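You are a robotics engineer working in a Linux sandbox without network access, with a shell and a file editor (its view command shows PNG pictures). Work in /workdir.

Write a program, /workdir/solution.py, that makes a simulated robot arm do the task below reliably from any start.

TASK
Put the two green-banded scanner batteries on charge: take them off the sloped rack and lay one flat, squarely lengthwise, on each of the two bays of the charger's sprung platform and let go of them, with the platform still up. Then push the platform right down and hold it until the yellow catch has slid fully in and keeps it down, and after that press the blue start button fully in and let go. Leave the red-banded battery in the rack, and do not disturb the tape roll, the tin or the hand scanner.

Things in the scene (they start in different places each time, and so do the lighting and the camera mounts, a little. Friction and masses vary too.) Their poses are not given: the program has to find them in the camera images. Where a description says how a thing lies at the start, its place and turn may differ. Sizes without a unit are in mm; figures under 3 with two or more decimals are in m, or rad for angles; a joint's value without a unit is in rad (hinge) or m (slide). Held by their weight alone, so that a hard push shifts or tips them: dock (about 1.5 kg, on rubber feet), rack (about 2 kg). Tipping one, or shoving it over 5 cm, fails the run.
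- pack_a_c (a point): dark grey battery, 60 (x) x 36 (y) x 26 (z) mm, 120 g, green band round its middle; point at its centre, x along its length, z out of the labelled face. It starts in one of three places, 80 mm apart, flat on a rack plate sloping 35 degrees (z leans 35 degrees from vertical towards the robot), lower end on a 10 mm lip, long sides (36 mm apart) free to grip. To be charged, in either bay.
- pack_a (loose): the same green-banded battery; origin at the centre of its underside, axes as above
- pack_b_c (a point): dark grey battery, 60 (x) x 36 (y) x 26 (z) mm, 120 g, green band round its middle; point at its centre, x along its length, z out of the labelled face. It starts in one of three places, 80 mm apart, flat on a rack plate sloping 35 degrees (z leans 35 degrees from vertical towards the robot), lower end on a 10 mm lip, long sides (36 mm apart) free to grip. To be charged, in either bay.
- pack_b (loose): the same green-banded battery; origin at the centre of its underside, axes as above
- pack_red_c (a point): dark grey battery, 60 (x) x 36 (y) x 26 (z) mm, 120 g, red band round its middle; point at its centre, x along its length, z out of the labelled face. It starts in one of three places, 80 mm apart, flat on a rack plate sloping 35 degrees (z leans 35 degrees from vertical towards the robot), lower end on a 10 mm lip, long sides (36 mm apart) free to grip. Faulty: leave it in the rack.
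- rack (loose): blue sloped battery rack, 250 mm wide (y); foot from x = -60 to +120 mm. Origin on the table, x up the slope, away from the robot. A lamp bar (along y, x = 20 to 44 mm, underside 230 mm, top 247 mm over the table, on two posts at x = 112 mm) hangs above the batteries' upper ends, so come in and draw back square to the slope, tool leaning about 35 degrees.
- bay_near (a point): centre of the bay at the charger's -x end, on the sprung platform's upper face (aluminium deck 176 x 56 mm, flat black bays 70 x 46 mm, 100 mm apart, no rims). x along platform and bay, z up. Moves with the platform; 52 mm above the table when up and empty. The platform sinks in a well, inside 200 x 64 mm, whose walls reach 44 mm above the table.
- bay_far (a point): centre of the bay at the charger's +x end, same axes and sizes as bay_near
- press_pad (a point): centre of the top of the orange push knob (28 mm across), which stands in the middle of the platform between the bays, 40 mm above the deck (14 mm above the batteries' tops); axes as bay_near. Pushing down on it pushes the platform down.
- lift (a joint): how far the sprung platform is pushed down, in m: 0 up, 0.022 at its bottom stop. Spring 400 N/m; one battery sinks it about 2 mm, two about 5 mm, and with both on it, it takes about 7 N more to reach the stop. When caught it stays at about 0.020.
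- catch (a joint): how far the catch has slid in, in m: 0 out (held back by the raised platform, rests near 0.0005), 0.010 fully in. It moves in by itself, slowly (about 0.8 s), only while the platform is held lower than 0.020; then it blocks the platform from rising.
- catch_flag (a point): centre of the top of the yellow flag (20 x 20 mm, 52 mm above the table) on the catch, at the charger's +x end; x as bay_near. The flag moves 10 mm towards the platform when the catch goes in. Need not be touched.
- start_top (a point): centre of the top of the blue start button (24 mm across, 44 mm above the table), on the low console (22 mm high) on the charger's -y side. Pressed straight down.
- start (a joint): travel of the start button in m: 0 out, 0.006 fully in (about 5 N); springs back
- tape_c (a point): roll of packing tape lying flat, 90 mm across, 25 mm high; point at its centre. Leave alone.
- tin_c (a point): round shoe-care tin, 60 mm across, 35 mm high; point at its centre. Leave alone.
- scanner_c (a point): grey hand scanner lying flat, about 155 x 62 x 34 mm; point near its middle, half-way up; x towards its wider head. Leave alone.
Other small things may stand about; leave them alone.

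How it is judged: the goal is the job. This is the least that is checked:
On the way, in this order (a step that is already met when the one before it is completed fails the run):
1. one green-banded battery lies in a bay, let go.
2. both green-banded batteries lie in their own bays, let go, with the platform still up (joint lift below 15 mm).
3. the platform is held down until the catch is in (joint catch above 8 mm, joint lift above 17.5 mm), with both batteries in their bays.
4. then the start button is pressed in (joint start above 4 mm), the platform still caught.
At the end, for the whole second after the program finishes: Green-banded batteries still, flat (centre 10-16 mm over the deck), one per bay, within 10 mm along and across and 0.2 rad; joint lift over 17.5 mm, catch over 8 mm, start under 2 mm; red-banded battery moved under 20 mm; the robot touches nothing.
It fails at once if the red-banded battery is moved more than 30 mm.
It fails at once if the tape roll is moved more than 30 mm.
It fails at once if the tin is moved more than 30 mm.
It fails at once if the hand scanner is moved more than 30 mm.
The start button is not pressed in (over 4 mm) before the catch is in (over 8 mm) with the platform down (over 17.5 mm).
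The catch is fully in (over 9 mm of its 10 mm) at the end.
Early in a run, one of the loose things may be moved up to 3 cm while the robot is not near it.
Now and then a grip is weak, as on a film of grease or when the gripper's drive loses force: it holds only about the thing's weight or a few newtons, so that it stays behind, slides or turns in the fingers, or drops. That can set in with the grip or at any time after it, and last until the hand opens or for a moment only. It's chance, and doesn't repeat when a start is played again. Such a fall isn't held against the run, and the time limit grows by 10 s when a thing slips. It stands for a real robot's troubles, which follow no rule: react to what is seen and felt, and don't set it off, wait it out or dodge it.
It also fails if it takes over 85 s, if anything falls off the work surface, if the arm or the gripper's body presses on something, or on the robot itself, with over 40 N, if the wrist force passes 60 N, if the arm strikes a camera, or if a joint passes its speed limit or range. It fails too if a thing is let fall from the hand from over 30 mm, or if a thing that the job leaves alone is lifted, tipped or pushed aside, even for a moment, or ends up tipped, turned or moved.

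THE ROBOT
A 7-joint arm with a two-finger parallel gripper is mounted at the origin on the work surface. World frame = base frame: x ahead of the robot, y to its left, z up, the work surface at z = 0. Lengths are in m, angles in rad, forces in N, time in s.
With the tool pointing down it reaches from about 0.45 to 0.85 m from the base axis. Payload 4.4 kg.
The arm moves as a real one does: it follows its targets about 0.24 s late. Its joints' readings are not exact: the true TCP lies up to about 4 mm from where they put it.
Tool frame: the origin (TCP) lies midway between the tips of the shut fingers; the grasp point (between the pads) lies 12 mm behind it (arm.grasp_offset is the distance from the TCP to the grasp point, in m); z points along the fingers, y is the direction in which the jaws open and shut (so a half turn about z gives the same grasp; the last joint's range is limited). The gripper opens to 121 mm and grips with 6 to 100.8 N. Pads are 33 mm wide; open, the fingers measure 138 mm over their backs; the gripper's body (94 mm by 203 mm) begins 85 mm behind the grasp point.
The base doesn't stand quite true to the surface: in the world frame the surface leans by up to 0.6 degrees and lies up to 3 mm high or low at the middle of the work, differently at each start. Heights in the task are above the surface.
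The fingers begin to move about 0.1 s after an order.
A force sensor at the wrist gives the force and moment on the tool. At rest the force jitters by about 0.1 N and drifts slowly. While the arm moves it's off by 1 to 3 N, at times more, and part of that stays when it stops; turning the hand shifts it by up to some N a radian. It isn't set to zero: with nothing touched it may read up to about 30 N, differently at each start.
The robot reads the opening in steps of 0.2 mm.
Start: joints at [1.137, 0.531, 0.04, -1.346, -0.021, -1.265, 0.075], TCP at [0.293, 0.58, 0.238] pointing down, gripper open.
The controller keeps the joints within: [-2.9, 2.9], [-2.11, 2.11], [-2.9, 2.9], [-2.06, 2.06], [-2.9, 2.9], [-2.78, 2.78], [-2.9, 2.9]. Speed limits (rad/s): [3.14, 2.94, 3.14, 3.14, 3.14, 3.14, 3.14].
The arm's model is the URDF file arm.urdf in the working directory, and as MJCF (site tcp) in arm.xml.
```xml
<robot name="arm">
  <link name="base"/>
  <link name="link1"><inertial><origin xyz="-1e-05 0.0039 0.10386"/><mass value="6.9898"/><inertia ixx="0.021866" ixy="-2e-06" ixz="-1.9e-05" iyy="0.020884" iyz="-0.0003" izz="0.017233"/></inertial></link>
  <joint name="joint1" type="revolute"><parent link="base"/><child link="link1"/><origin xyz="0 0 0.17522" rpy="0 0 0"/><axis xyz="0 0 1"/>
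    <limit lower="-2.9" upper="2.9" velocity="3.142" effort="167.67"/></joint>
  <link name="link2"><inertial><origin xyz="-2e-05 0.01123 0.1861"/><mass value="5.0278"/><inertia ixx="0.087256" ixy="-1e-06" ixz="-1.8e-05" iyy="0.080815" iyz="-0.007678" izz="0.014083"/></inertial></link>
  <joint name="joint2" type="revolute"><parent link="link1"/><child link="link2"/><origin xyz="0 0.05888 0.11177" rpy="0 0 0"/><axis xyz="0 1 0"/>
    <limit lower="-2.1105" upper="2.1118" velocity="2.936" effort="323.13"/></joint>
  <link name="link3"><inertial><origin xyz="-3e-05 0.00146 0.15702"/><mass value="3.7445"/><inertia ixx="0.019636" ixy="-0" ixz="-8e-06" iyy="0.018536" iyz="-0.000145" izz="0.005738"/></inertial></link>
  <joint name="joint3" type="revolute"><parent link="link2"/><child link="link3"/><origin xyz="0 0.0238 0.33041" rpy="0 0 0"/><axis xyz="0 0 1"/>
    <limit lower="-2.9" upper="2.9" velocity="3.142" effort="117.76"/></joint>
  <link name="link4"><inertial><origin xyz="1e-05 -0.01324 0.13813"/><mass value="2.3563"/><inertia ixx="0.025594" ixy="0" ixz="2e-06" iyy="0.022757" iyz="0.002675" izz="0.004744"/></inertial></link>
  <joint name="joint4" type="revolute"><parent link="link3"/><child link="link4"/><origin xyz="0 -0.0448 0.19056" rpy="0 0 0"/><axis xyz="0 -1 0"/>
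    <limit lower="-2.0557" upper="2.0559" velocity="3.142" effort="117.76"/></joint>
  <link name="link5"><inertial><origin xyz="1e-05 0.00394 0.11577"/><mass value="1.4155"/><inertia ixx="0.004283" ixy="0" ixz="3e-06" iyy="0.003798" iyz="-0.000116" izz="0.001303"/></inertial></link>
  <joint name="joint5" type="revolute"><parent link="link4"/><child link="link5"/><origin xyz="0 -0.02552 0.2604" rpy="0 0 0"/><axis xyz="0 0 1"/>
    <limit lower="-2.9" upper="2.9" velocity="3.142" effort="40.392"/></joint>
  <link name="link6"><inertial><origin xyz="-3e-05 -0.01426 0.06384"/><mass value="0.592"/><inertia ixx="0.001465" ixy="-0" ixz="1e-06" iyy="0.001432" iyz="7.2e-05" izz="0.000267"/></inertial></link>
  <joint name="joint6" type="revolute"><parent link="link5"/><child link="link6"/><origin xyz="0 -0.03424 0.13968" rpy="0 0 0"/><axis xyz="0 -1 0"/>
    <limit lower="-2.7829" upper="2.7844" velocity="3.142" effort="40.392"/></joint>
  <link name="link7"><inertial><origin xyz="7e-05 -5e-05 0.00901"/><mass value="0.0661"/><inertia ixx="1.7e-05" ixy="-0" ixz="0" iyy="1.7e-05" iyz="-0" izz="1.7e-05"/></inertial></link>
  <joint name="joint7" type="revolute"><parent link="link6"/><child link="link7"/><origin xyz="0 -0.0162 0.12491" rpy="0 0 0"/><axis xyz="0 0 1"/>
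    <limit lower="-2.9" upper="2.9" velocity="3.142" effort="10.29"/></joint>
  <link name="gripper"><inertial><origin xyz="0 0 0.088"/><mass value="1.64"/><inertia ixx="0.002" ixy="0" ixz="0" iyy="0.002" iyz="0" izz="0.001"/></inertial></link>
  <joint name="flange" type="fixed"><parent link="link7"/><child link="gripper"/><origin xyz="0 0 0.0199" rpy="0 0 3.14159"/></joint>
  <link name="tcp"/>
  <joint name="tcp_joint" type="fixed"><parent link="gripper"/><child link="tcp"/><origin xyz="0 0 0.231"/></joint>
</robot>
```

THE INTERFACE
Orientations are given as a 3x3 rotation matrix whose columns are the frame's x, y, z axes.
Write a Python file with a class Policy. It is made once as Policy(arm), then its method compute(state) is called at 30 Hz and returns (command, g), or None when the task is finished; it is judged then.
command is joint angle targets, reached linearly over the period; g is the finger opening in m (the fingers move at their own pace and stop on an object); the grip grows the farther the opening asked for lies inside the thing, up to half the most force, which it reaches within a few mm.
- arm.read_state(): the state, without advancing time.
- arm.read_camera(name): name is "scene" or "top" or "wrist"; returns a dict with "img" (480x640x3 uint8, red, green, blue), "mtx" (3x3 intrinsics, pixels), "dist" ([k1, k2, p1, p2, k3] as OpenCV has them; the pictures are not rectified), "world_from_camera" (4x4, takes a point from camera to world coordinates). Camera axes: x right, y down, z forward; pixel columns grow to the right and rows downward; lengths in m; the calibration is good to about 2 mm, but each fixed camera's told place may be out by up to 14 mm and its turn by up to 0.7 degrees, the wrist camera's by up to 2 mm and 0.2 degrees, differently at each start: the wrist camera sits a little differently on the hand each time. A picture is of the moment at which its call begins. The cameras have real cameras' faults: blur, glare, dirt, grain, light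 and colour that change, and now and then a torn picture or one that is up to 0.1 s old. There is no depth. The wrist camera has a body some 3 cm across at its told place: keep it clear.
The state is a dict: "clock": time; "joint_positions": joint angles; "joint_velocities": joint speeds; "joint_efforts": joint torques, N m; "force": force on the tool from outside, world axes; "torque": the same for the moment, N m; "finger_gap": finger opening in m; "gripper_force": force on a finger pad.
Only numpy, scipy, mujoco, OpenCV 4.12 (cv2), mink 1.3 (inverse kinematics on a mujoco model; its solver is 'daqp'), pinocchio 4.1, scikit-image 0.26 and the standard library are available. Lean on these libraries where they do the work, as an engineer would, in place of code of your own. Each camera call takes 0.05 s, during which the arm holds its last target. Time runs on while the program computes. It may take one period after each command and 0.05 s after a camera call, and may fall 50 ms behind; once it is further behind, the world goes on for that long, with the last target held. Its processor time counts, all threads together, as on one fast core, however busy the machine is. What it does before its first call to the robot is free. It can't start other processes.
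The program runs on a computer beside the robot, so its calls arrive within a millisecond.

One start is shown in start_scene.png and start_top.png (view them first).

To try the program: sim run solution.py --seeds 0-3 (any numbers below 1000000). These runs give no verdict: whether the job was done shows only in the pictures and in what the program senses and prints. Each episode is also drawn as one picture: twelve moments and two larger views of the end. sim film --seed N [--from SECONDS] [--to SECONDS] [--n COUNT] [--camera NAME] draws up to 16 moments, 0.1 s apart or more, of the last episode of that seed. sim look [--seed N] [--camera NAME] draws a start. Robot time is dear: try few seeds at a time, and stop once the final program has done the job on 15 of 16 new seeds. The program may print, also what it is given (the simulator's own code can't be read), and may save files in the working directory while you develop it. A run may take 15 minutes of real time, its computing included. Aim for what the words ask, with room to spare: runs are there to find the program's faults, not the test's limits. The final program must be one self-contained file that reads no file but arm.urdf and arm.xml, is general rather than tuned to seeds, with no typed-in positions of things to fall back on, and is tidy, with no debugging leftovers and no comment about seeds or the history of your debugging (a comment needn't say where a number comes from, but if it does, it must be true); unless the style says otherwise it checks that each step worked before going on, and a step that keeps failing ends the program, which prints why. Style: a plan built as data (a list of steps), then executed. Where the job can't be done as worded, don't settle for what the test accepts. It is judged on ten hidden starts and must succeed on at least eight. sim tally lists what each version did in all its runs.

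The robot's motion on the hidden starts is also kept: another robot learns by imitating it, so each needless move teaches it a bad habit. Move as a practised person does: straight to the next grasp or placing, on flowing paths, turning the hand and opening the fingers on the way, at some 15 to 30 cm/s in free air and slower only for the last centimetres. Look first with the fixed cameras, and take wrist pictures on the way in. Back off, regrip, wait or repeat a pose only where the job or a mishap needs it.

View /workdir/start_scene.png

View /workdir/start_top.png

```bash
cd /workdir; ls -la; cat arm.xml; sim --help; nproc
```

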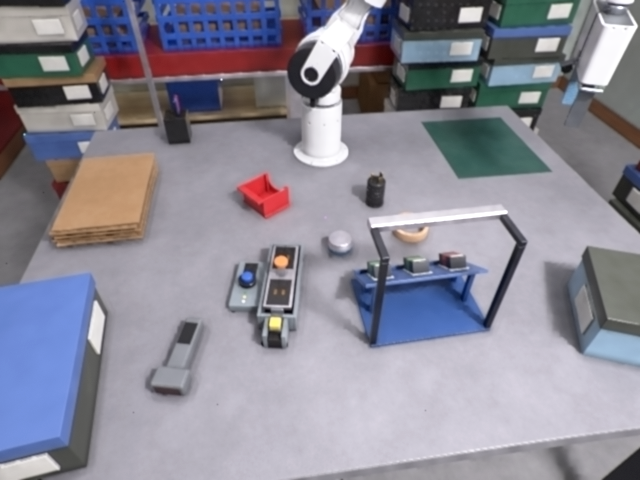

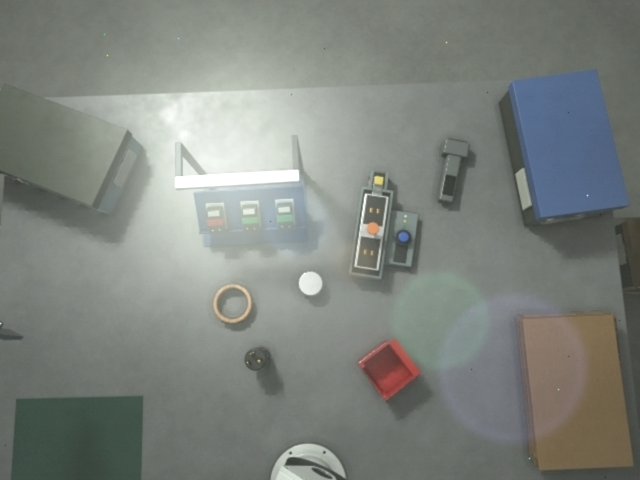

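```text
total 664
drwxr-xr-x  3 agent agent   4096 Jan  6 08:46 .
drwxr-xr-x 23 root  root    4096 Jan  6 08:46 ..
-rw-r--r--  1 agent agent   3484 Jan  1  1970 arm.urdf
-rw-r--r--  1 agent agent   2417 Jan  1  1970 arm.xml
drwxr-xr-x  2 agent agent   4096 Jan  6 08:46 pics
-rw-r--r--  1 agent agent 351825 Jan  1  1970 start_scene.png
-rw-r--r--  1 agent agent 306182 Jan  1  1970 start_top.png
<mujoco model="arm">
  <compiler angle="radian" eulerseq="XYZ"/>
  <worldbody>
    <body name="link1" pos="0 0 0.17522" euler="0 0 0">
      <joint name="joint1" axis="0 0 1" range="-2.9 2.9" armature="4.79"/>
      <inertial pos="-1e-05 0.0039 0.10386" mass="6.9898" fullinertia="0.021866 0.020884 0.017233 -2e-06 -1.9e-05 -0.0003"/>
      <body name="link2" pos="0 0.05888 0.11177" euler="0 0 0">
        <joint name="joint2" axis="0 1 0" range="-2.1105 2.1118" armature="12.2"/>
        <inertial pos="-2e-05 0.01123 0.1861" mass="5.0278" fullinertia="0.087256 0.080815 0.014083 -1e-06 -1.8e-05 -0.007678"/>
        <body name="link3" pos="0 0.0238 0.33041" euler="0 0 0">
          <joint name="joint3" axis="0 0 1" range="-2.9 2.9" armature="2.65"/>
          <inertial pos="-3e-05 0.00146 0.15702" mass="3.7445" fullinertia="0.019636 0.018536 0.005738 -0 -8e-06 -0.000145"/>
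          <body name="link4" pos="0 -0.0448 0.19056" euler="0 0 0">
            <joint name="joint4" axis="0 -1 0" range="-2.0557 2.0559" armature="1.63"/>
            <inertial pos="1e-05 -0.01324 0.13813" mass="2.3563" fullinertia="0.025594 0.022757 0.004744 0 2e-06 0.002675"/>
            <body name="link5" pos="0 -0.02552 0.2604" euler="0 0 0">
              <joint name="joint5" axis="0 0 1" range="-2.9 2.9" armature="0.284"/>
              <inertial pos="1e-05 0.00394 0.11577" mass="1.4155" fullinertia="0.004283 0.003798 0.001303 0 3e-06 -0.000116"/>
              <body name="link6" pos="0 -0.03424 0.13968" euler="0 0 0">
                <joint name="joint6" axis="0 -1 0" range="-2.7829 2.7844" armature="0.27"/>
                <inertial pos="-3e-05 -0.01426 0.06384" mass="0.592" fullinertia="0.001465 0.001432 0.000267 -0 1e-06 7.2e-05"/>
                <body name="link7" pos="0 -0.0162 0.12491" euler="0 0 0">
                  <joint name="joint7" axis="0 0 1" range="-2.9 2.9" armature="0.0303"/>
                  <inertial pos="7e-05 -5e-05 0.00901" mass="0.0661" fullinertia="1.7e-05 1.7e-05 1.7e-05 -0 0 -0"/>
                  <body name="gripper" pos="0 0 0.0199" euler="0 0 3.14159">
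                    <inertial pos="0 0 0.088" mass="1.64" diaginertia="0.002 0.002 0.001"/>
                    <site name="tcp" pos="0 0 0.231"/>
                  </body>
                </body>
              </body>
            </body>
          </body>
        </body>
      </body>
    </body>
  </worldbody>
</mujoco>usage: sim [-h] {run,look,film,tally} ...

positional arguments:
  {run,look,film,tally}

options:
  -h, --help            show this help message and exit
4
```

```bash
cd /workdir; sim run --help; sim look --help; sim film --help; sim tally; ls pics; python -c "import sys;print(sys.version)"; python -c "import matplotlib"
```

```bash
cd /workdir; for s in 1 2 3 4 5 6; do sim look --seed $s --camera top; done; sim look --seed 1 --camera wrist; ls pics
```

```text
usage: sim run [-h] [--seeds SEEDS] [--film] program

positional arguments:
  program

options:
  -h, --help     show this help message and exit
  --seeds SEEDS
  --film
usage: sim look [-h] [--seed SEED] [--camera CAMERA]

options:
  -h, --help       show this help message and exit
  --seed SEED
  --camera CAMERA
usage: sim film [-h] [--seed SEED] [--from START] [--to STOP] [--n N]
                [--camera CAMERA]

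options:
  -h, --help       show this help message and exit
  --seed SEED
  --from START
  --to STOP
  --n N
  --camera CAMERA
no runs yet
3.13.15 (main, Aug  5 2026, 12:25:43) [GCC 15.3.0]
Traceback (most recent call last):
  File "<string>", line 1, in <module>
    import matplotlib
ModuleNotFoundError: No module named 'matplotlib'
```

```text
picture: /workdir/pics/look_1.png
picture: /workdir/pics/look_2.png
picture: /workdir/pics/look_3.png
picture: /workdir/pics/look_4.png
picture: /workdir/pics/look_5.png
picture: /workdir/pics/look_6.png
picture: /workdir/pics/look_7.png
look_1.png
look_2.png
look_3.png
look_4.png
look_5.png
look_6.png
look_7.png
```

```bash
cd /workdir; python -c "
import cv2,numpy as np
I=[cv2.imread(f'pics/look_{i}.png') for i in range(1,8)]
print([i.shape for i in I])
cv2.imwrite('m.png',np.vstack([np.hstack(I[0:2]),np.hstack(I[2:4]),np.hstack(I[4:6])]))"
```

View /workdir/m.png

View /workdir/pics/look_7.png

```text
[(480, 640, 3), (480, 640, 3), (480, 640, 3), (480, 640, 3), (480, 640, 3), (480, 640, 3), (480, 640, 3)]
```

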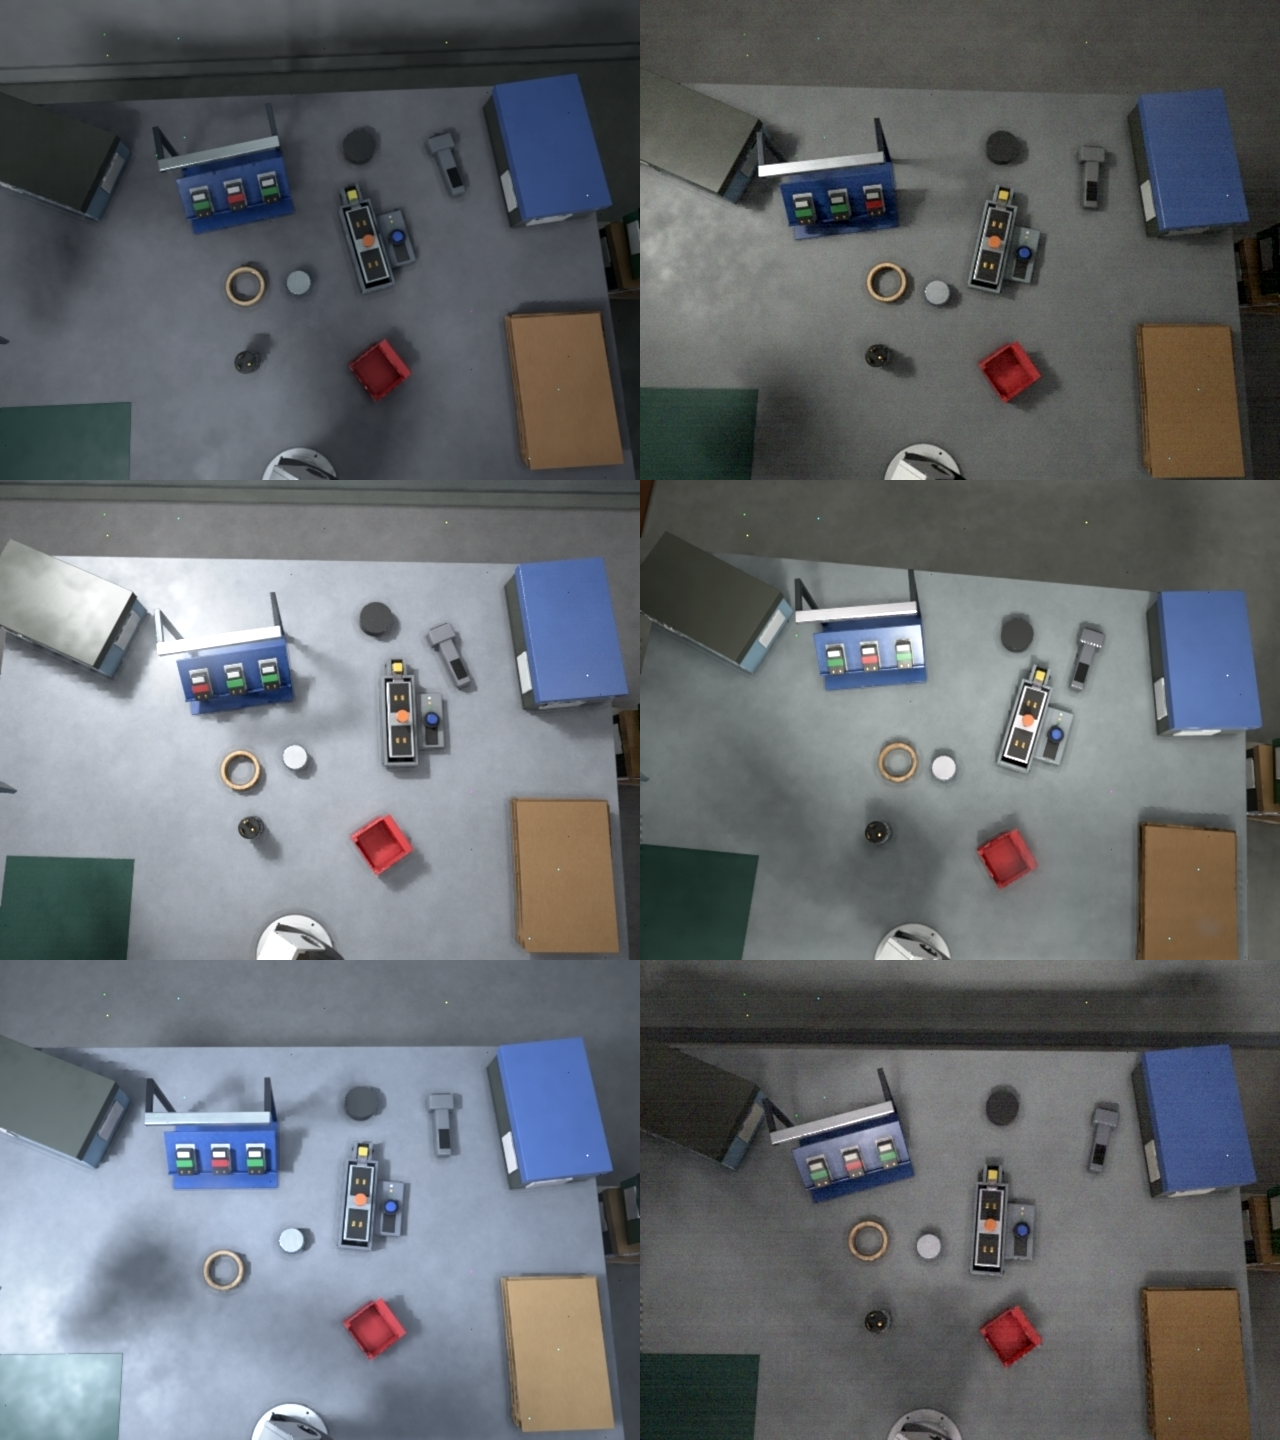

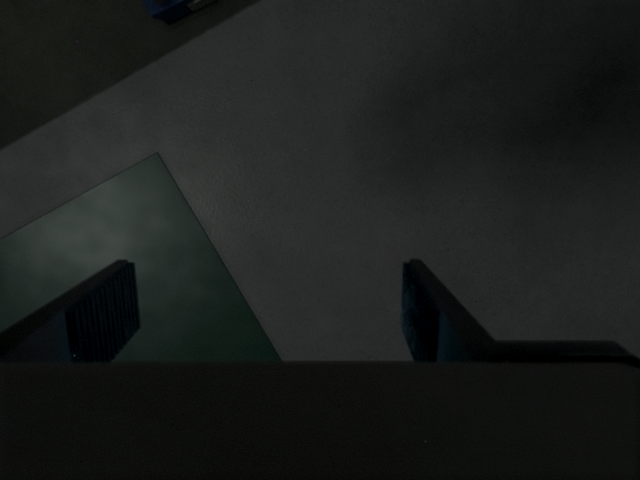

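```bash
cd /workdir; mkdir -p data; cat > probe0.py <<'E'
import numpy as np, pickle, time, os
class Policy:
    def __init__(s, arm):
        s.arm=arm
        print([a for a in dir(arm) if not a.startswith('_')], arm.grasp_offset)
    def compute(s, st):
        d={n:[s.arm.read_camera(n) for _ in range(2)] for n in ('top','scene','wrist')}
        d['state']=st
        k=len([f for f in os.listdir('data') if f.startswith('start')])
        pickle.dump(d,open(f'data/start{k}.pkl','wb'))
        if k<2:
            np.set_printoptions(precision=4,suppress=True)
            print(st)
            for n in ('top','scene','wrist'): print(n,{a:b for a,b in d[n][0].items() if a!='img'})
        return None
E
sim run probe0.py --seeds 0-1; ls data pics
```

```text
seed 0: ran (1.6 s)
  peaks (forces smoothed over 0.04 s; joint_speed as a share of its limit): {'wrist_N': 0.02, 'joint_speed': 0.0}
  printed:
    ['Unreachable', 'grasp_offset', 'read_camera', 'read_state'] 0.0115
    {'clock': 0.0, 'joint_positions': array([ 1.1373,  0.5319,  0.0404, -1.3465, -0.0213, -1.265 ,  0.0754]), 'joint_velocities': array([-0.0011, -0.0001, -0.0008,  0.0005,  0.0005,  0.0012, -0.    ]), 'joint_efforts': array([ -0.0929, -46.5653,  -2.1874,  16.6583,  -1.0199,  -0.0486,
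             0.0057]), 'force': array([  3.2192,   6.2051, -10.3946]), 'torque': array([ 0.1389, -0.1872, -0.0717]), 'gripper_force': 0.0, 'finger_gap': 0.121044}
    top {'mtx': array([[536.05,   0.  , 319.5 ],
           [  0.  , 536.05, 239.5 ],
           [  0.  ,   0.  ,   1.  ]]), 'dist': array([0., 0., 0., 0., 0.]), 'world_from_camera': array([[-0.013 , -0.9818,  0.1893,  0.3204],
           [-0.9999,  0.0136,  0.0021, -0.0771],
           [-0.0046, -0.1892, -0.9819,  1.26  ],
           [ 0.    ,  0.    ,  0.    ,  1.    ]])}
    scene {'mtx': array([[439.7733,   0.    , 319.5   ],
           [  0.    , 439.7733, 239.5   ],
           [  0.    ,   0.    ,   1.    ]]), 'dist': array([-0.05,  0.06,  0.  ,  0.  ,  0.  ]), 'world_from_camera': array([[ 0.1619,  0.6943, -0.7012,  1.2016],
           [ 0.9867, -0.1031,  0.1257, -0.1793],
           [ 0.015 , -0.7122, -0.7018,  0.7609],
           [ 0.    ,  0.    ,  0.    ,  1.    ]])}
    wrist {'mtx': array([[486.52  ,   0.    , 318.7667],
           [  0.    , 486.52  , 234.5267],
           [  0.    ,   0.    ,   1.    ]]), 'dist': array([0., 0., 0., 0., 0.]), 'world_from_camera': array([[ 0.8925, -0.4375, -0.1096,  0.3474],
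           [-0.4511, -0.8663, -0.2147,  0.6408],
           [-0.001 ,  0.241 , -0.9705,  0.4487],
           [ 0.    ,  0.    ,  0.    ,  1.    ]])}
seed 1: ran (1.6 s)
  peaks (forces smoothed over 0.04 s; joint_speed as a share of its limit): {'wrist_N': 0.03, 'joint_speed': 0.0}
  printed:
    ['Unreachable', 'grasp_offset', 'read_camera', 'read_state'] 0.0115
    {'clock': 0.0, 'joint_positions': array([ 1.1373,  0.5312,  0.0404, -1.3465, -0.0213, -1.265 ,  0.0754]), 'joint_velocities': array([-0.0008, -0.0001,  0.0011,  0.0007,  0.0009,  0.0015,  0.0003]), 'joint_efforts': array([ -0.3841, -49.6697,  -2.2423,  16.7573,  -1.0386,  -0.0062,
             0.0054]), 'force': array([ 0.9289, -5.9028, -2.68  ]), 'torque': array([-0.0573,  0.0139, -0.0759]), 'gripper_force': 0.0, 'finger_gap': 0.121044}
    top {'mtx': array([[536.05,   0.  , 319.5 ],
           [  0.  , 536.05, 239.5 ],
           [  0.  ,   0.  ,   1.  ]]), 'dist': array([0., 0., 0., 0., 0.]), 'world_from_camera': array([[-0.0407, -0.981 ,  0.1897,  0.3034],
           [-0.9991,  0.0425,  0.0056, -0.0558],
           [-0.0135, -0.1893, -0.9818,  1.2739],
           [ 0.    ,  0.    ,  0.    ,  1.    ]])}
    scene {'mtx': array([[439.7733,   0.    , 319.5   ],
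           [  0.    , 439.7733, 239.5   ],
           [  0.    ,   0.    ,   1.    ]]), 'dist': array([-0.05,  0.06,  0.  ,  0.  ,  0.  ]), 'world_from_camera': array([[ 0.1985,  0.6667, -0.7184,  1.2136],
           [ 0.9801, -0.1283,  0.1517, -0.1937],
           [ 0.009 , -0.7342, -0.6789,  0.7073],
           [ 0.    ,  0.    ,  0.    ,  1.    ]])}
    wrist {'mtx': array([[486.52  ,   0.    , 318.7667],
           [  0.    , 486.52  , 234.5267],
           [  0.    ,   0.    ,   1.    ]]), 'dist': array([0., 0., 0., 0., 0.]), 'world_from_camera': array([[ 0.8925, -0.4376, -0.1093,  0.3473],
           [-0.451 , -0.8664, -0.2141,  0.6407],
           [-0.001 ,  0.2404, -0.9707,  0.4492],
           [ 0.    ,  0.    ,  0.    ,  1.    ]])}
2 run
data:
start0.pkl
start1.pkl

pics:
look_1.png
look_2.png
look_3.png
look_4.png
look_5.png
look_6.png
look_7.png
```

```bash
cd /workdir; cat > util.py <<'E'
import numpy as np, pickle, cv2, mujoco
np.set_printoptions(precision=4,suppress=True,linewidth=160)
m=mujoco.MjModel.from_xml_path('arm.xml'); d=mujoco.MjData(m)
def fk(q):
    d.qpos[:]=q; mujoco.mj_kinematics(m,d); T=np.eye(4); T[:3,:3]=d.site_xmat[0].reshape(3,3); T[:3,3]=d.site_xpos[0]; return T
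def load(f): return pickle.load(open(f,'rb'))
def save(f,img): cv2.imwrite(f,img[...,::-1])
def ray(c,uv):
    p=cv2.undistortPoints(np.array(uv,float).reshape(-1,1,2),c['mtx'],c['dist']).reshape(-1,2)
    T=c['world_from_camera']; v=np.c_[p,np.ones(len(p))]@T[:3,:3].T
    return T[:3,3],v/np.linalg.norm(v,axis=1)[:,None]
def atz(c,uv,z):
    o,v=ray(c,uv); return o+v*((z-o[2])/v[:,2])[:,None]
def tri(cs,uvs):
    A=np.zeros((3,3));b=np.zeros(3)
    for c,uv in zip(cs,uvs):
        o,v=ray(c,uv);P=np.eye(3)-np.outer(v[0],v[0]);A+=P;b+=P@o
    return np.linalg.solve(A,b)
E
python -c "
from util import *
for k in (0,1):
  D=load(f'data/start{k}.pkl');T=fk(D['state']['joint_positions']);print(T);print(np.linalg.inv(T)@D['wrist'][0]['world_from_camera'])
D=load('data/start0.pkl')
t,s=D['top'][0],D['scene'][0]
print(tri([t,s],[(249,213),(415,261)]),tri([t,s],[(285,210),(378,265)]),tri([t,s],[(215,216),(452,257)]))
print(tri([t,s],[(373,229),(281,262)]),tri([t,s],[(379,181),(275,324)]),tri([t,s],[(404,237),(247,278)]))
D=load('data/start1.pkl')
t,s=D['top'][0],D['scene'][0]
save('m.png',np.vstack([cv2.resize(t['img'][90:310,140:440],None,fx=4,fy=4,interpolation=cv2.INTER_CUBIC),cv2.resize(s['img'][170:370,220:520],None,fx=4,fy=4,interpolation=cv2.INTER_CUBIC)]))
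"
```

View /workdir/m.png

```text
[[ 0.4508  0.8926 -0.0004  0.2929]
 [ 0.8926 -0.4508 -0.0006  0.5799]
 [-0.0007 -0.0001 -1.      0.2382]
 [ 0.      0.      0.      1.    ]]
[[-0.0003 -0.9708 -0.2397  0.0787]
 [ 1.     -0.0001 -0.0009  0.0212]
 [ 0.0009 -0.2397  0.9708 -0.2111]
 [ 0.      0.      0.      1.    ]]
[[ 0.4508  0.8926 -0.0007  0.2928]
 [ 0.8926 -0.4508 -0.0012  0.5799]
 [-0.0014 -0.0001 -1.      0.2378]
 [ 0.      0.      0.      1.    ]]
[[-0.0003 -0.9709 -0.2397  0.0787]
 [ 1.     -0.     -0.0009  0.0212]
 [ 0.0009 -0.2397  0.9708 -0.2111]
 [ 0.      0.      0.      1.    ]]
[0.6158 0.1267 0.0455] [0.6175 0.0425 0.052 ] [0.6149 0.2101 0.0401]
[ 0.5627 -0.1568  0.0458] [ 0.69   -0.1853  0.0065] [ 0.549  -0.2335 -0.0024]
```

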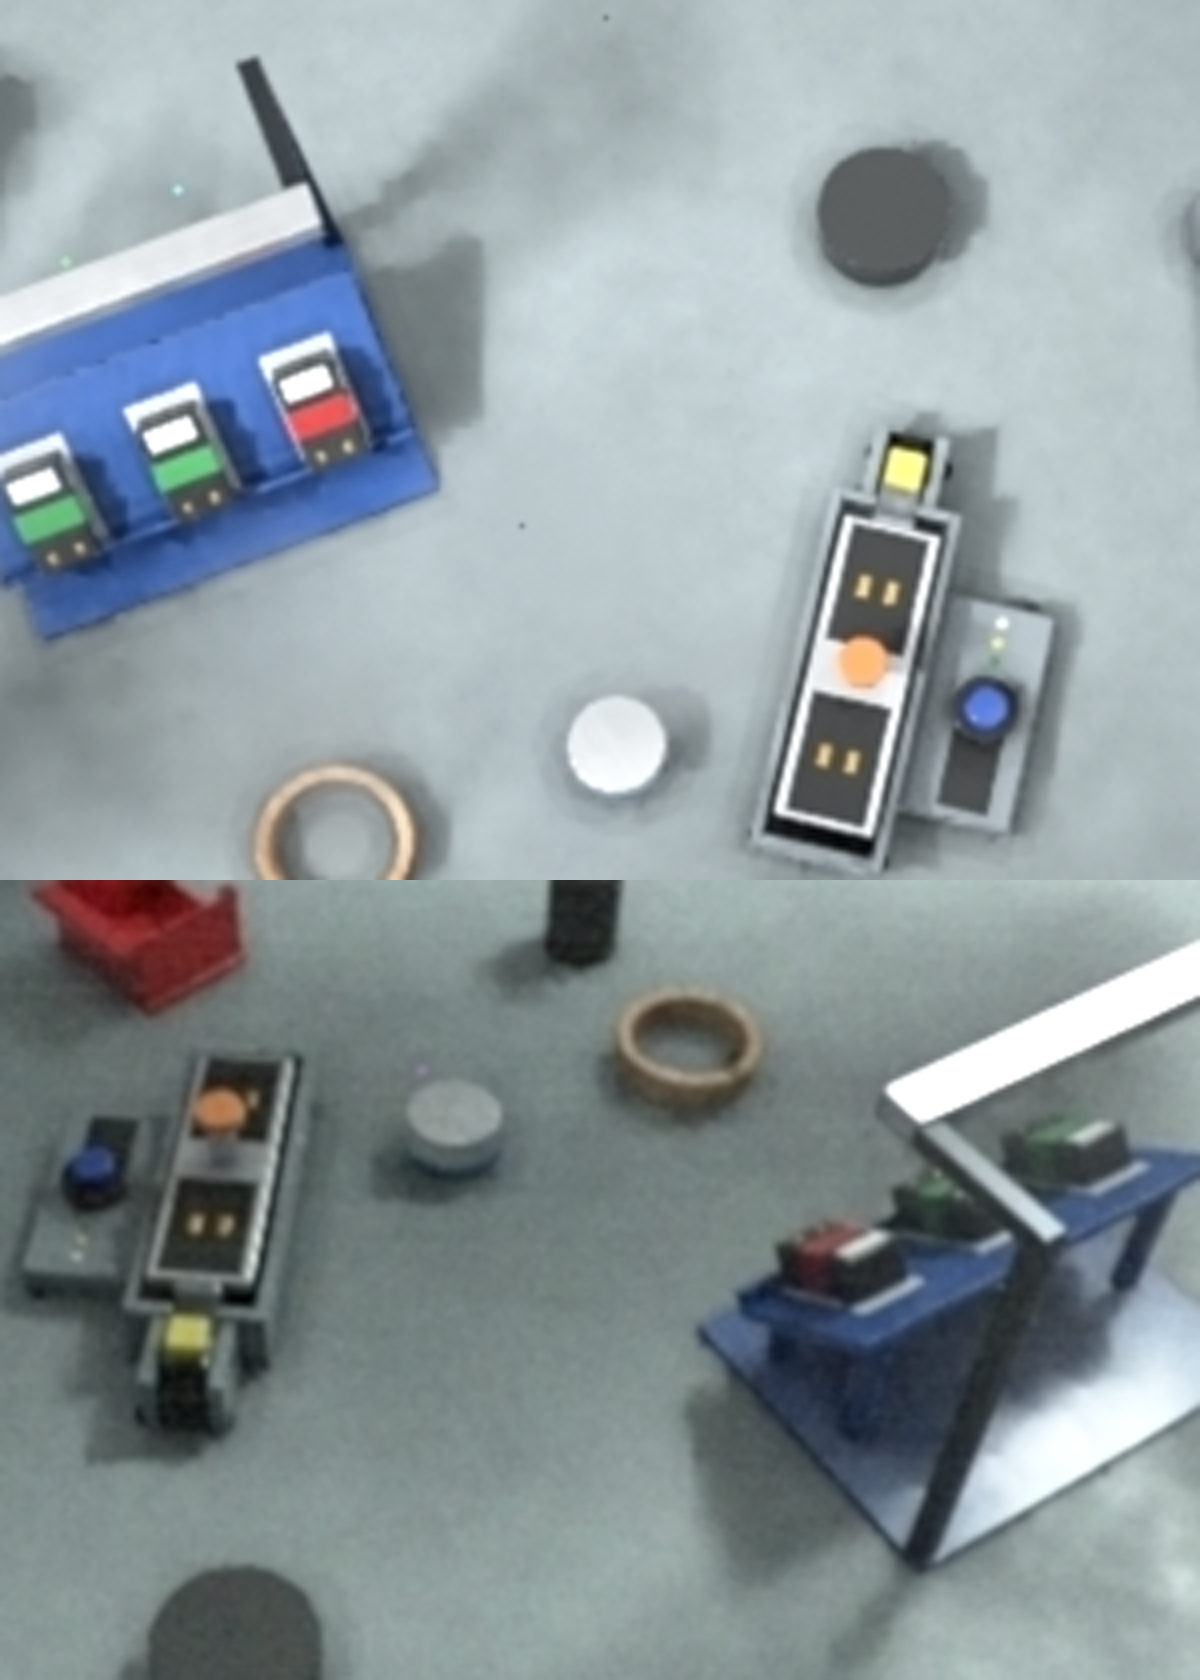

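```bash
cd /workdir; sim run probe0.py --seeds 2-9 | grep -c ran; python -c "
from util import *
D=load('data/start1.pkl')
t,s=D['top'][0],D['scene'][0]
f=lambda u,v:(140+(u+.5)/4-.5,90+(v+.5)/4-.5)
g=lambda u,v:(220+(u+.5)/4-.5,170+(v-880+.5)/4-.5)
for n,a,b in [('knob',(862,661),(219,1108)),('flag',(905,468),(188,1333)),('btn',(986,708),(93,1162)),('labelR',(305,383),(862,1245)),('label L',(33,487),(1092,1133)),('bandR',(322,414),(830,1238)),('barend',(316,203),(903,1103))]: print(n,tri([t,s],[f(*a),g(*b)]))
I=[load(f'data/start{k}.pkl')['top'][0]['img'][60:340,100:500] for k in range(9)]
save('m.png',np.vstack([np.hstack(I[i:i+3]) for i in (0,3,6)]))
"
```

View /workdir/m.png

```text
8
knob [ 0.5058 -0.1522  0.1175]
flag [ 0.6236 -0.1816  0.075 ]
btn [ 0.4862 -0.2241  0.068 ]
labelR [0.6624 0.1504 0.1286]
label L [0.6056 0.2974 0.1305]
bandR [0.6472 0.1418 0.1189]
barend [0.7106 0.1195 0.2718]
```

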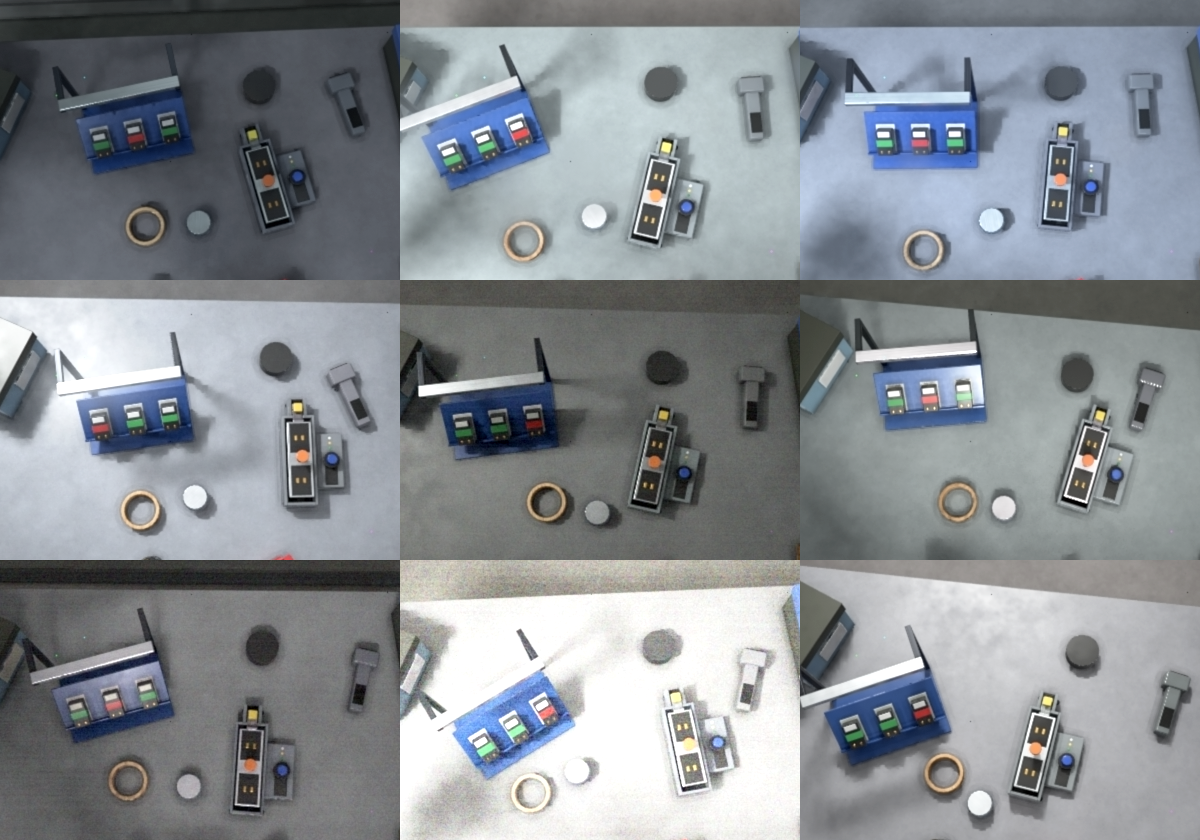

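```bash
cd /workdir; cat > reach.py <<'E'
from util import *
from scipy.optimize import least_squares
from scipy.spatial.transform import Rotation as Ro
lim=np.array([2.9,2.11,2.9,2.06,2.9,2.78,2.9])
def tool(yaw,lean): return Ro.from_euler('ZY',[yaw,-lean]).as_matrix()@np.diag([1,-1,-1])
def ik(p,R,q0,free=False):
    def r(q):
        T=fk(q); return np.r_[T[:3,3]-p,0.3*Ro.from_matrix(T[:3,:3]@R.T).as_rotvec(),(0.0005 if free else 0.003)*q[2]]
    s=least_squares(r,q0,bounds=(-lim+.02,lim-.02)); return s.x,np.linalg.norm(s.fun[:6])
if __name__=='__main__':
  for k in range(10):
    import os
    if not os.path.exists(f'data/start{k}.pkl'): continue
    t=load(f'data/start{k}.pkl')['top'][0]
    lab=cv2.cvtColor(cv2.GaussianBlur(t['img'],(0,0),1),cv2.COLOR_RGB2LAB).astype(float)
    n,l,st,c=cv2.connectedComponentsWithStats((lab[...,1]<128-17).astype(np.uint8))
    print(k,[atz(t,c[i],0.095)[0].round(3) for i in range(1,n) if 25<st[i,4]<400])
  q0=np.array([0.3,0.5,0,-1.5,0,-1,0])
  for (x,y,yaw) in [(0.62,0.12,0),(0.62,0.2,0.3),(0.65,0.15,0.3),(0.68,0.15,0),(0.58,0.3,0.5)]:
   for lean in (35,28,20):
    out=[]
    for back in (0,0.05,0.1,0.15):
        R=tool(yaw,np.radians(lean)); n=-tool(yaw,np.radians(35))[:,2]
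        q,e=ik(np.array([x,y,0.083])+back*n,R,q0); out.append(f'q4 {q[3]:.2f} q3 {q[2]:.2f} e{e*1e3:.0f}')
    print(x,y,lean,out)
E
python reach.py
```

```text
0 [array([0.649, 0.061, 0.095]), array([0.622, 0.216, 0.095])]
1 [array([0.624, 0.223, 0.095]), array([0.596, 0.298, 0.095])]
2 [array([0.619, 0.229, 0.095]), array([0.617, 0.072, 0.095])]
3 [array([0.615, 0.062, 0.095]), array([0.601, 0.141, 0.095])]
4 [array([0.619, 0.206, 0.095]), array([0.607, 0.286, 0.095])]
5 [array([0.671, 0.089, 0.095]), array([0.644, 0.243, 0.095])]
6 [array([0.642, 0.085, 0.095]), array([0.596, 0.239, 0.095])]
7 [array([0.588, 0.17 , 0.095]), array([0.549, 0.239, 0.095])]
8 [array([0.537, 0.245, 0.095]), array([0.503, 0.316, 0.095])]
9 []
0.62 0.12 35 ['q4 -2.04 q3 -0.33 e0', 'q4 -2.04 q3 -0.60 e0', 'q4 -2.04 q3 -0.86 e0', 'q4 -2.04 q3 -1.09 e0']
0.62 0.12 28 ['q4 -2.04 q3 -0.31 e0', 'q4 -2.04 q3 -0.43 e0', 'q4 -2.04 q3 -0.57 e0', 'q4 -2.04 q3 -0.71 e0']
0.62 0.12 20 ['q4 -1.99 q3 -0.00 e0', 'q4 -2.02 q3 -0.00 e0', 'q4 -2.04 q3 -0.00 e0', 'q4 -2.04 q3 -0.03 e0']
0.62 0.2 35 ['q4 -2.04 q3 -0.02 e0', 'q4 -2.04 q3 -0.32 e0', 'q4 -2.04 q3 -0.58 e0', 'q4 -2.04 q3 -0.82 e0']
0.62 0.2 28 ['q4 -2.04 q3 -0.08 e0', 'q4 -2.04 q3 -0.18 e0', 'q4 -2.04 q3 -0.30 e0', 'q4 -2.04 q3 -0.42 e0']
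0.62 0.2 20 ['q4 -1.92 q3 -0.00 e0', 'q4 -1.96 q3 -0.00 e0', 'q4 -1.98 q3 -0.00 e0', 'q4 -1.99 q3 -0.00 e0']
0.65 0.15 35 ['q4 -2.00 q3 -0.00 e0', 'q4 -2.04 q3 -0.13 e0', 'q4 -2.04 q3 -0.35 e0', 'q4 -2.04 q3 -0.55 e0']
0.65 0.15 28 ['q4 -2.00 q3 -0.00 e0', 'q4 -2.04 q3 -0.00 e0', 'q4 -2.04 q3 -0.09 e0', 'q4 -2.04 q3 -0.17 e0']
0.65 0.15 20 ['q4 -1.86 q3 -0.00 e0', 'q4 -1.90 q3 -0.00 e0', 'q4 -1.93 q3 -0.00 e0', 'q4 -1.95 q3 -0.00 e0']
0.68 0.15 35 ['q4 -1.95 q3 -0.39 e0', 'q4 -2.03 q3 -0.44 e0', 'q4 -2.04 q3 -0.51 e0', 'q4 -2.04 q3 -0.62 e0']
0.68 0.15 28 ['q4 -2.02 q3 -0.00 e0', 'q4 -2.04 q3 -0.01 e0', 'q4 -2.04 q3 -0.05 e0', 'q4 -2.04 q3 -0.08 e0']
0.68 0.15 20 ['q4 -1.81 q3 -0.00 e0', 'q4 -1.85 q3 -0.00 e0', 'q4 -1.87 q3 -0.00 e0', 'q4 -1.89 q3 -0.00 e0']
0.58 0.3 35 ['q4 -2.03 q3 0.00 e0', 'q4 -2.04 q3 -0.28 e0', 'q4 -2.04 q3 -0.54 e0', 'q4 -2.04 q3 -0.77 e0']
0.58 0.3 28 ['q4 -2.04 q3 -0.04 e0', 'q4 -2.04 q3 -0.13 e0', 'q4 -2.04 q3 -0.26 e0', 'q4 -2.04 q3 -0.37 e0']
0.58 0.3 20 ['q4 -1.91 q3 -0.00 e0', 'q4 -1.95 q3 -0.00 e0', 'q4 -1.97 q3 -0.00 e0', 'q4 -1.99 q3 -0.00 e0']
```

```bash
cd /workdir; cat > reach2.py <<'E'
from reach import *
def ik3(p,R,q0,q3):
    def r(q):
        T=fk(q); return np.r_[T[:3,3]-p,0.3*Ro.from_matrix(T[:3,:3]@R.T).as_rotvec(),q[2]-q3]
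    s=least_squares(r,q0); return s.x,np.linalg.norm(s.fun[:6])
for lean in (35,30,25,20):
 for q3 in (0,-0.5,-0.9,-1.3,0.9):
  out=[]
  for rad,dy in [(0.59,0),(0.59,.3),(0.59,-.3),(0.63,0),(0.63,.3),(0.63,-.3),(0.69,0)]:
    R=tool(dy,np.radians(lean)); n=-tool(dy,np.radians(35))[:,2]
    q,e=ik3(np.array([rad,0,0.085])+0.06*n,R,np.array([-q3*.8,0.4,q3,-1.9,-q3*1.2,-.6,0]),q3)
    out.append(f'{q[3]:.2f},{q[4]:5.2f},{q[5]:5.2f}')
  print(lean,q3,' | '.join(out))
print(q)
E
python reach2.py
```

```text
35 0 -2.26, 0.89, 0.02 | -2.19, 1.20,-0.29 | -2.42,-2.11,-0.26 | -2.21, 0.53, 0.02 | -2.10, 1.09,-0.29 | -2.33,-1.99,-0.25 | -2.13,-0.18,-0.01
35 -0.5 -2.15, 1.40,-0.19 | -2.11, 1.39,-0.49 | -2.19, 2.73, 0.04 | -2.06, 1.28,-0.21 | -2.02, 1.35,-0.50 | -2.16,-2.99, 0.01 | -1.93, 1.12,-0.25
35 -0.9 -2.11, 1.60,-0.43 | -2.06, 1.55,-0.74 | -2.08, 1.15,-0.19 | -2.01, 1.54,-0.47 | -1.97, 1.54,-0.76 | -1.99, 1.13,-0.25 | -1.87, 1.47,-0.52
35 -1.3 -2.09, 1.75,-0.86 | -2.04, 1.72,-1.16 | -2.04, 1.59,-0.61 | -1.99, 1.74,-0.89 | -1.95, 1.73,-1.18 | -1.95, 1.57,-0.66 | -1.85, 1.72,-0.92
35 0.9 -2.56,-2.41,-0.26 | -2.43, 0.16, 0.01 | -2.56,-1.82,-0.53 | -2.49,-2.19,-0.29 | -2.37,-0.25,-0.02 | -2.47,-1.75,-0.56 | -2.36,-1.92,-0.34
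30 0 -2.35,-0.82,-0.02 | -2.15, 0.75,-0.30 | -2.35,-1.48,-0.22 | -2.25,-0.67,-0.05 | -2.06, 0.67,-0.31 | -2.26,-1.30,-0.23 | -2.06,-0.26,-0.15
30 -0.5 -2.10, 0.81,-0.22 | -2.05, 1.10,-0.47 | -2.24,-0.73,-0.08 | -2.01, 0.80,-0.27 | -1.95, 1.07,-0.50 | -2.09,-0.18,-0.15 | -1.87, 0.77,-0.33
30 -0.9 -2.03, 1.28,-0.46 | -1.99, 1.35,-0.71 | -2.02, 0.89,-0.31 | -1.94, 1.26,-0.51 | -1.90, 1.35,-0.75 | -1.93, 0.91,-0.36 | -1.80, 1.23,-0.58
30 -1.3 -2.01, 1.57,-0.87 | -1.97, 1.60,-1.12 | -1.97, 1.42,-0.69 | -1.91, 1.57,-0.91 | -1.88, 1.61,-1.14 | -1.88, 1.41,-0.74 | -1.77, 1.56,-0.96
30 0.9 -2.52,-1.80,-0.20 | -2.42,-0.41,-0.08 | -2.49,-1.51,-0.46 | -2.43,-1.60,-0.26 | -2.36,-0.76,-0.12 | -2.39,-1.45,-0.51 | -2.28,-1.41,-0.35
25 0 -2.21,-0.18,-0.22 | -2.10, 0.44,-0.36 | -2.24,-0.78,-0.29 | -2.11,-0.14,-0.26 | -2.01, 0.40,-0.39 | -2.14,-0.67,-0.32 | -1.95,-0.10,-0.33
25 -0.5 -2.05, 0.56,-0.33 | -1.99, 0.85,-0.51 | -2.08,-0.00,-0.28 | -1.95, 0.58,-0.38 | -1.89, 0.84,-0.54 | -1.98, 0.11,-0.33 | -1.80, 0.59,-0.45
25 -0.9 -1.96, 1.05,-0.54 | -1.92, 1.17,-0.73 | -1.96, 0.78,-0.44 | -1.87, 1.06,-0.59 | -1.83, 1.17,-0.77 | -1.86, 0.81,-0.50 | -1.72, 1.06,-0.67
25 -1.3 -1.93, 1.43,-0.92 | -1.90, 1.47,-1.11 | -1.90, 1.30,-0.79 | -1.83, 1.43,-0.96 | -1.80, 1.49,-1.14 | -1.81, 1.30,-0.84 | -1.68, 1.44,-1.01
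25 0.9 -2.43,-1.02,-0.27 | -2.33,-0.32,-0.25 | -2.40,-1.15,-0.47 | -2.33,-1.02,-0.34 | -2.26,-0.48,-0.30 | -2.31,-1.14,-0.53 | -2.18,-1.00,-0.44
20 0 -2.11,-0.08,-0.38 | -2.04, 0.25,-0.46 | -2.13,-0.41,-0.42 | -2.01,-0.07,-0.42 | -1.95, 0.23,-0.49 | -2.02,-0.37,-0.45 | -1.86,-0.05,-0.48
20 -0.5 -1.97, 0.44,-0.46 | -1.93, 0.66,-0.58 | -1.99, 0.15,-0.43 | -1.87, 0.47,-0.51 | -1.83, 0.67,-0.62 | -1.88, 0.21,-0.48 | -1.72, 0.49,-0.58
20 -0.9 -1.89, 0.91,-0.64 | -1.86, 1.02,-0.78 | -1.88, 0.72,-0.58 | -1.79, 0.92,-0.69 | -1.76, 1.03,-0.82 | -1.78, 0.75,-0.63 | -1.64, 0.94,-0.77
20 -1.3 -1.85, 1.31,-0.99 | -1.82, 1.36,-1.13 | -1.83, 1.21,-0.90 | -1.75, 1.32,-1.03 | -1.72, 1.38,-1.17 | -1.73, 1.22,-0.95 | -1.60, 1.33,-1.09
20 0.9 -2.31,-0.67,-0.41 | -2.26,-0.33,-0.40 | -2.31,-0.85,-0.53 | -2.22,-0.72,-0.47 | -2.17,-0.43,-0.45 | -2.21,-0.88,-0.59 | -2.08,-0.77,-0.57
[-0.6152  0.4194  0.9    -2.076  -0.775  -0.5688  0.8011]
```

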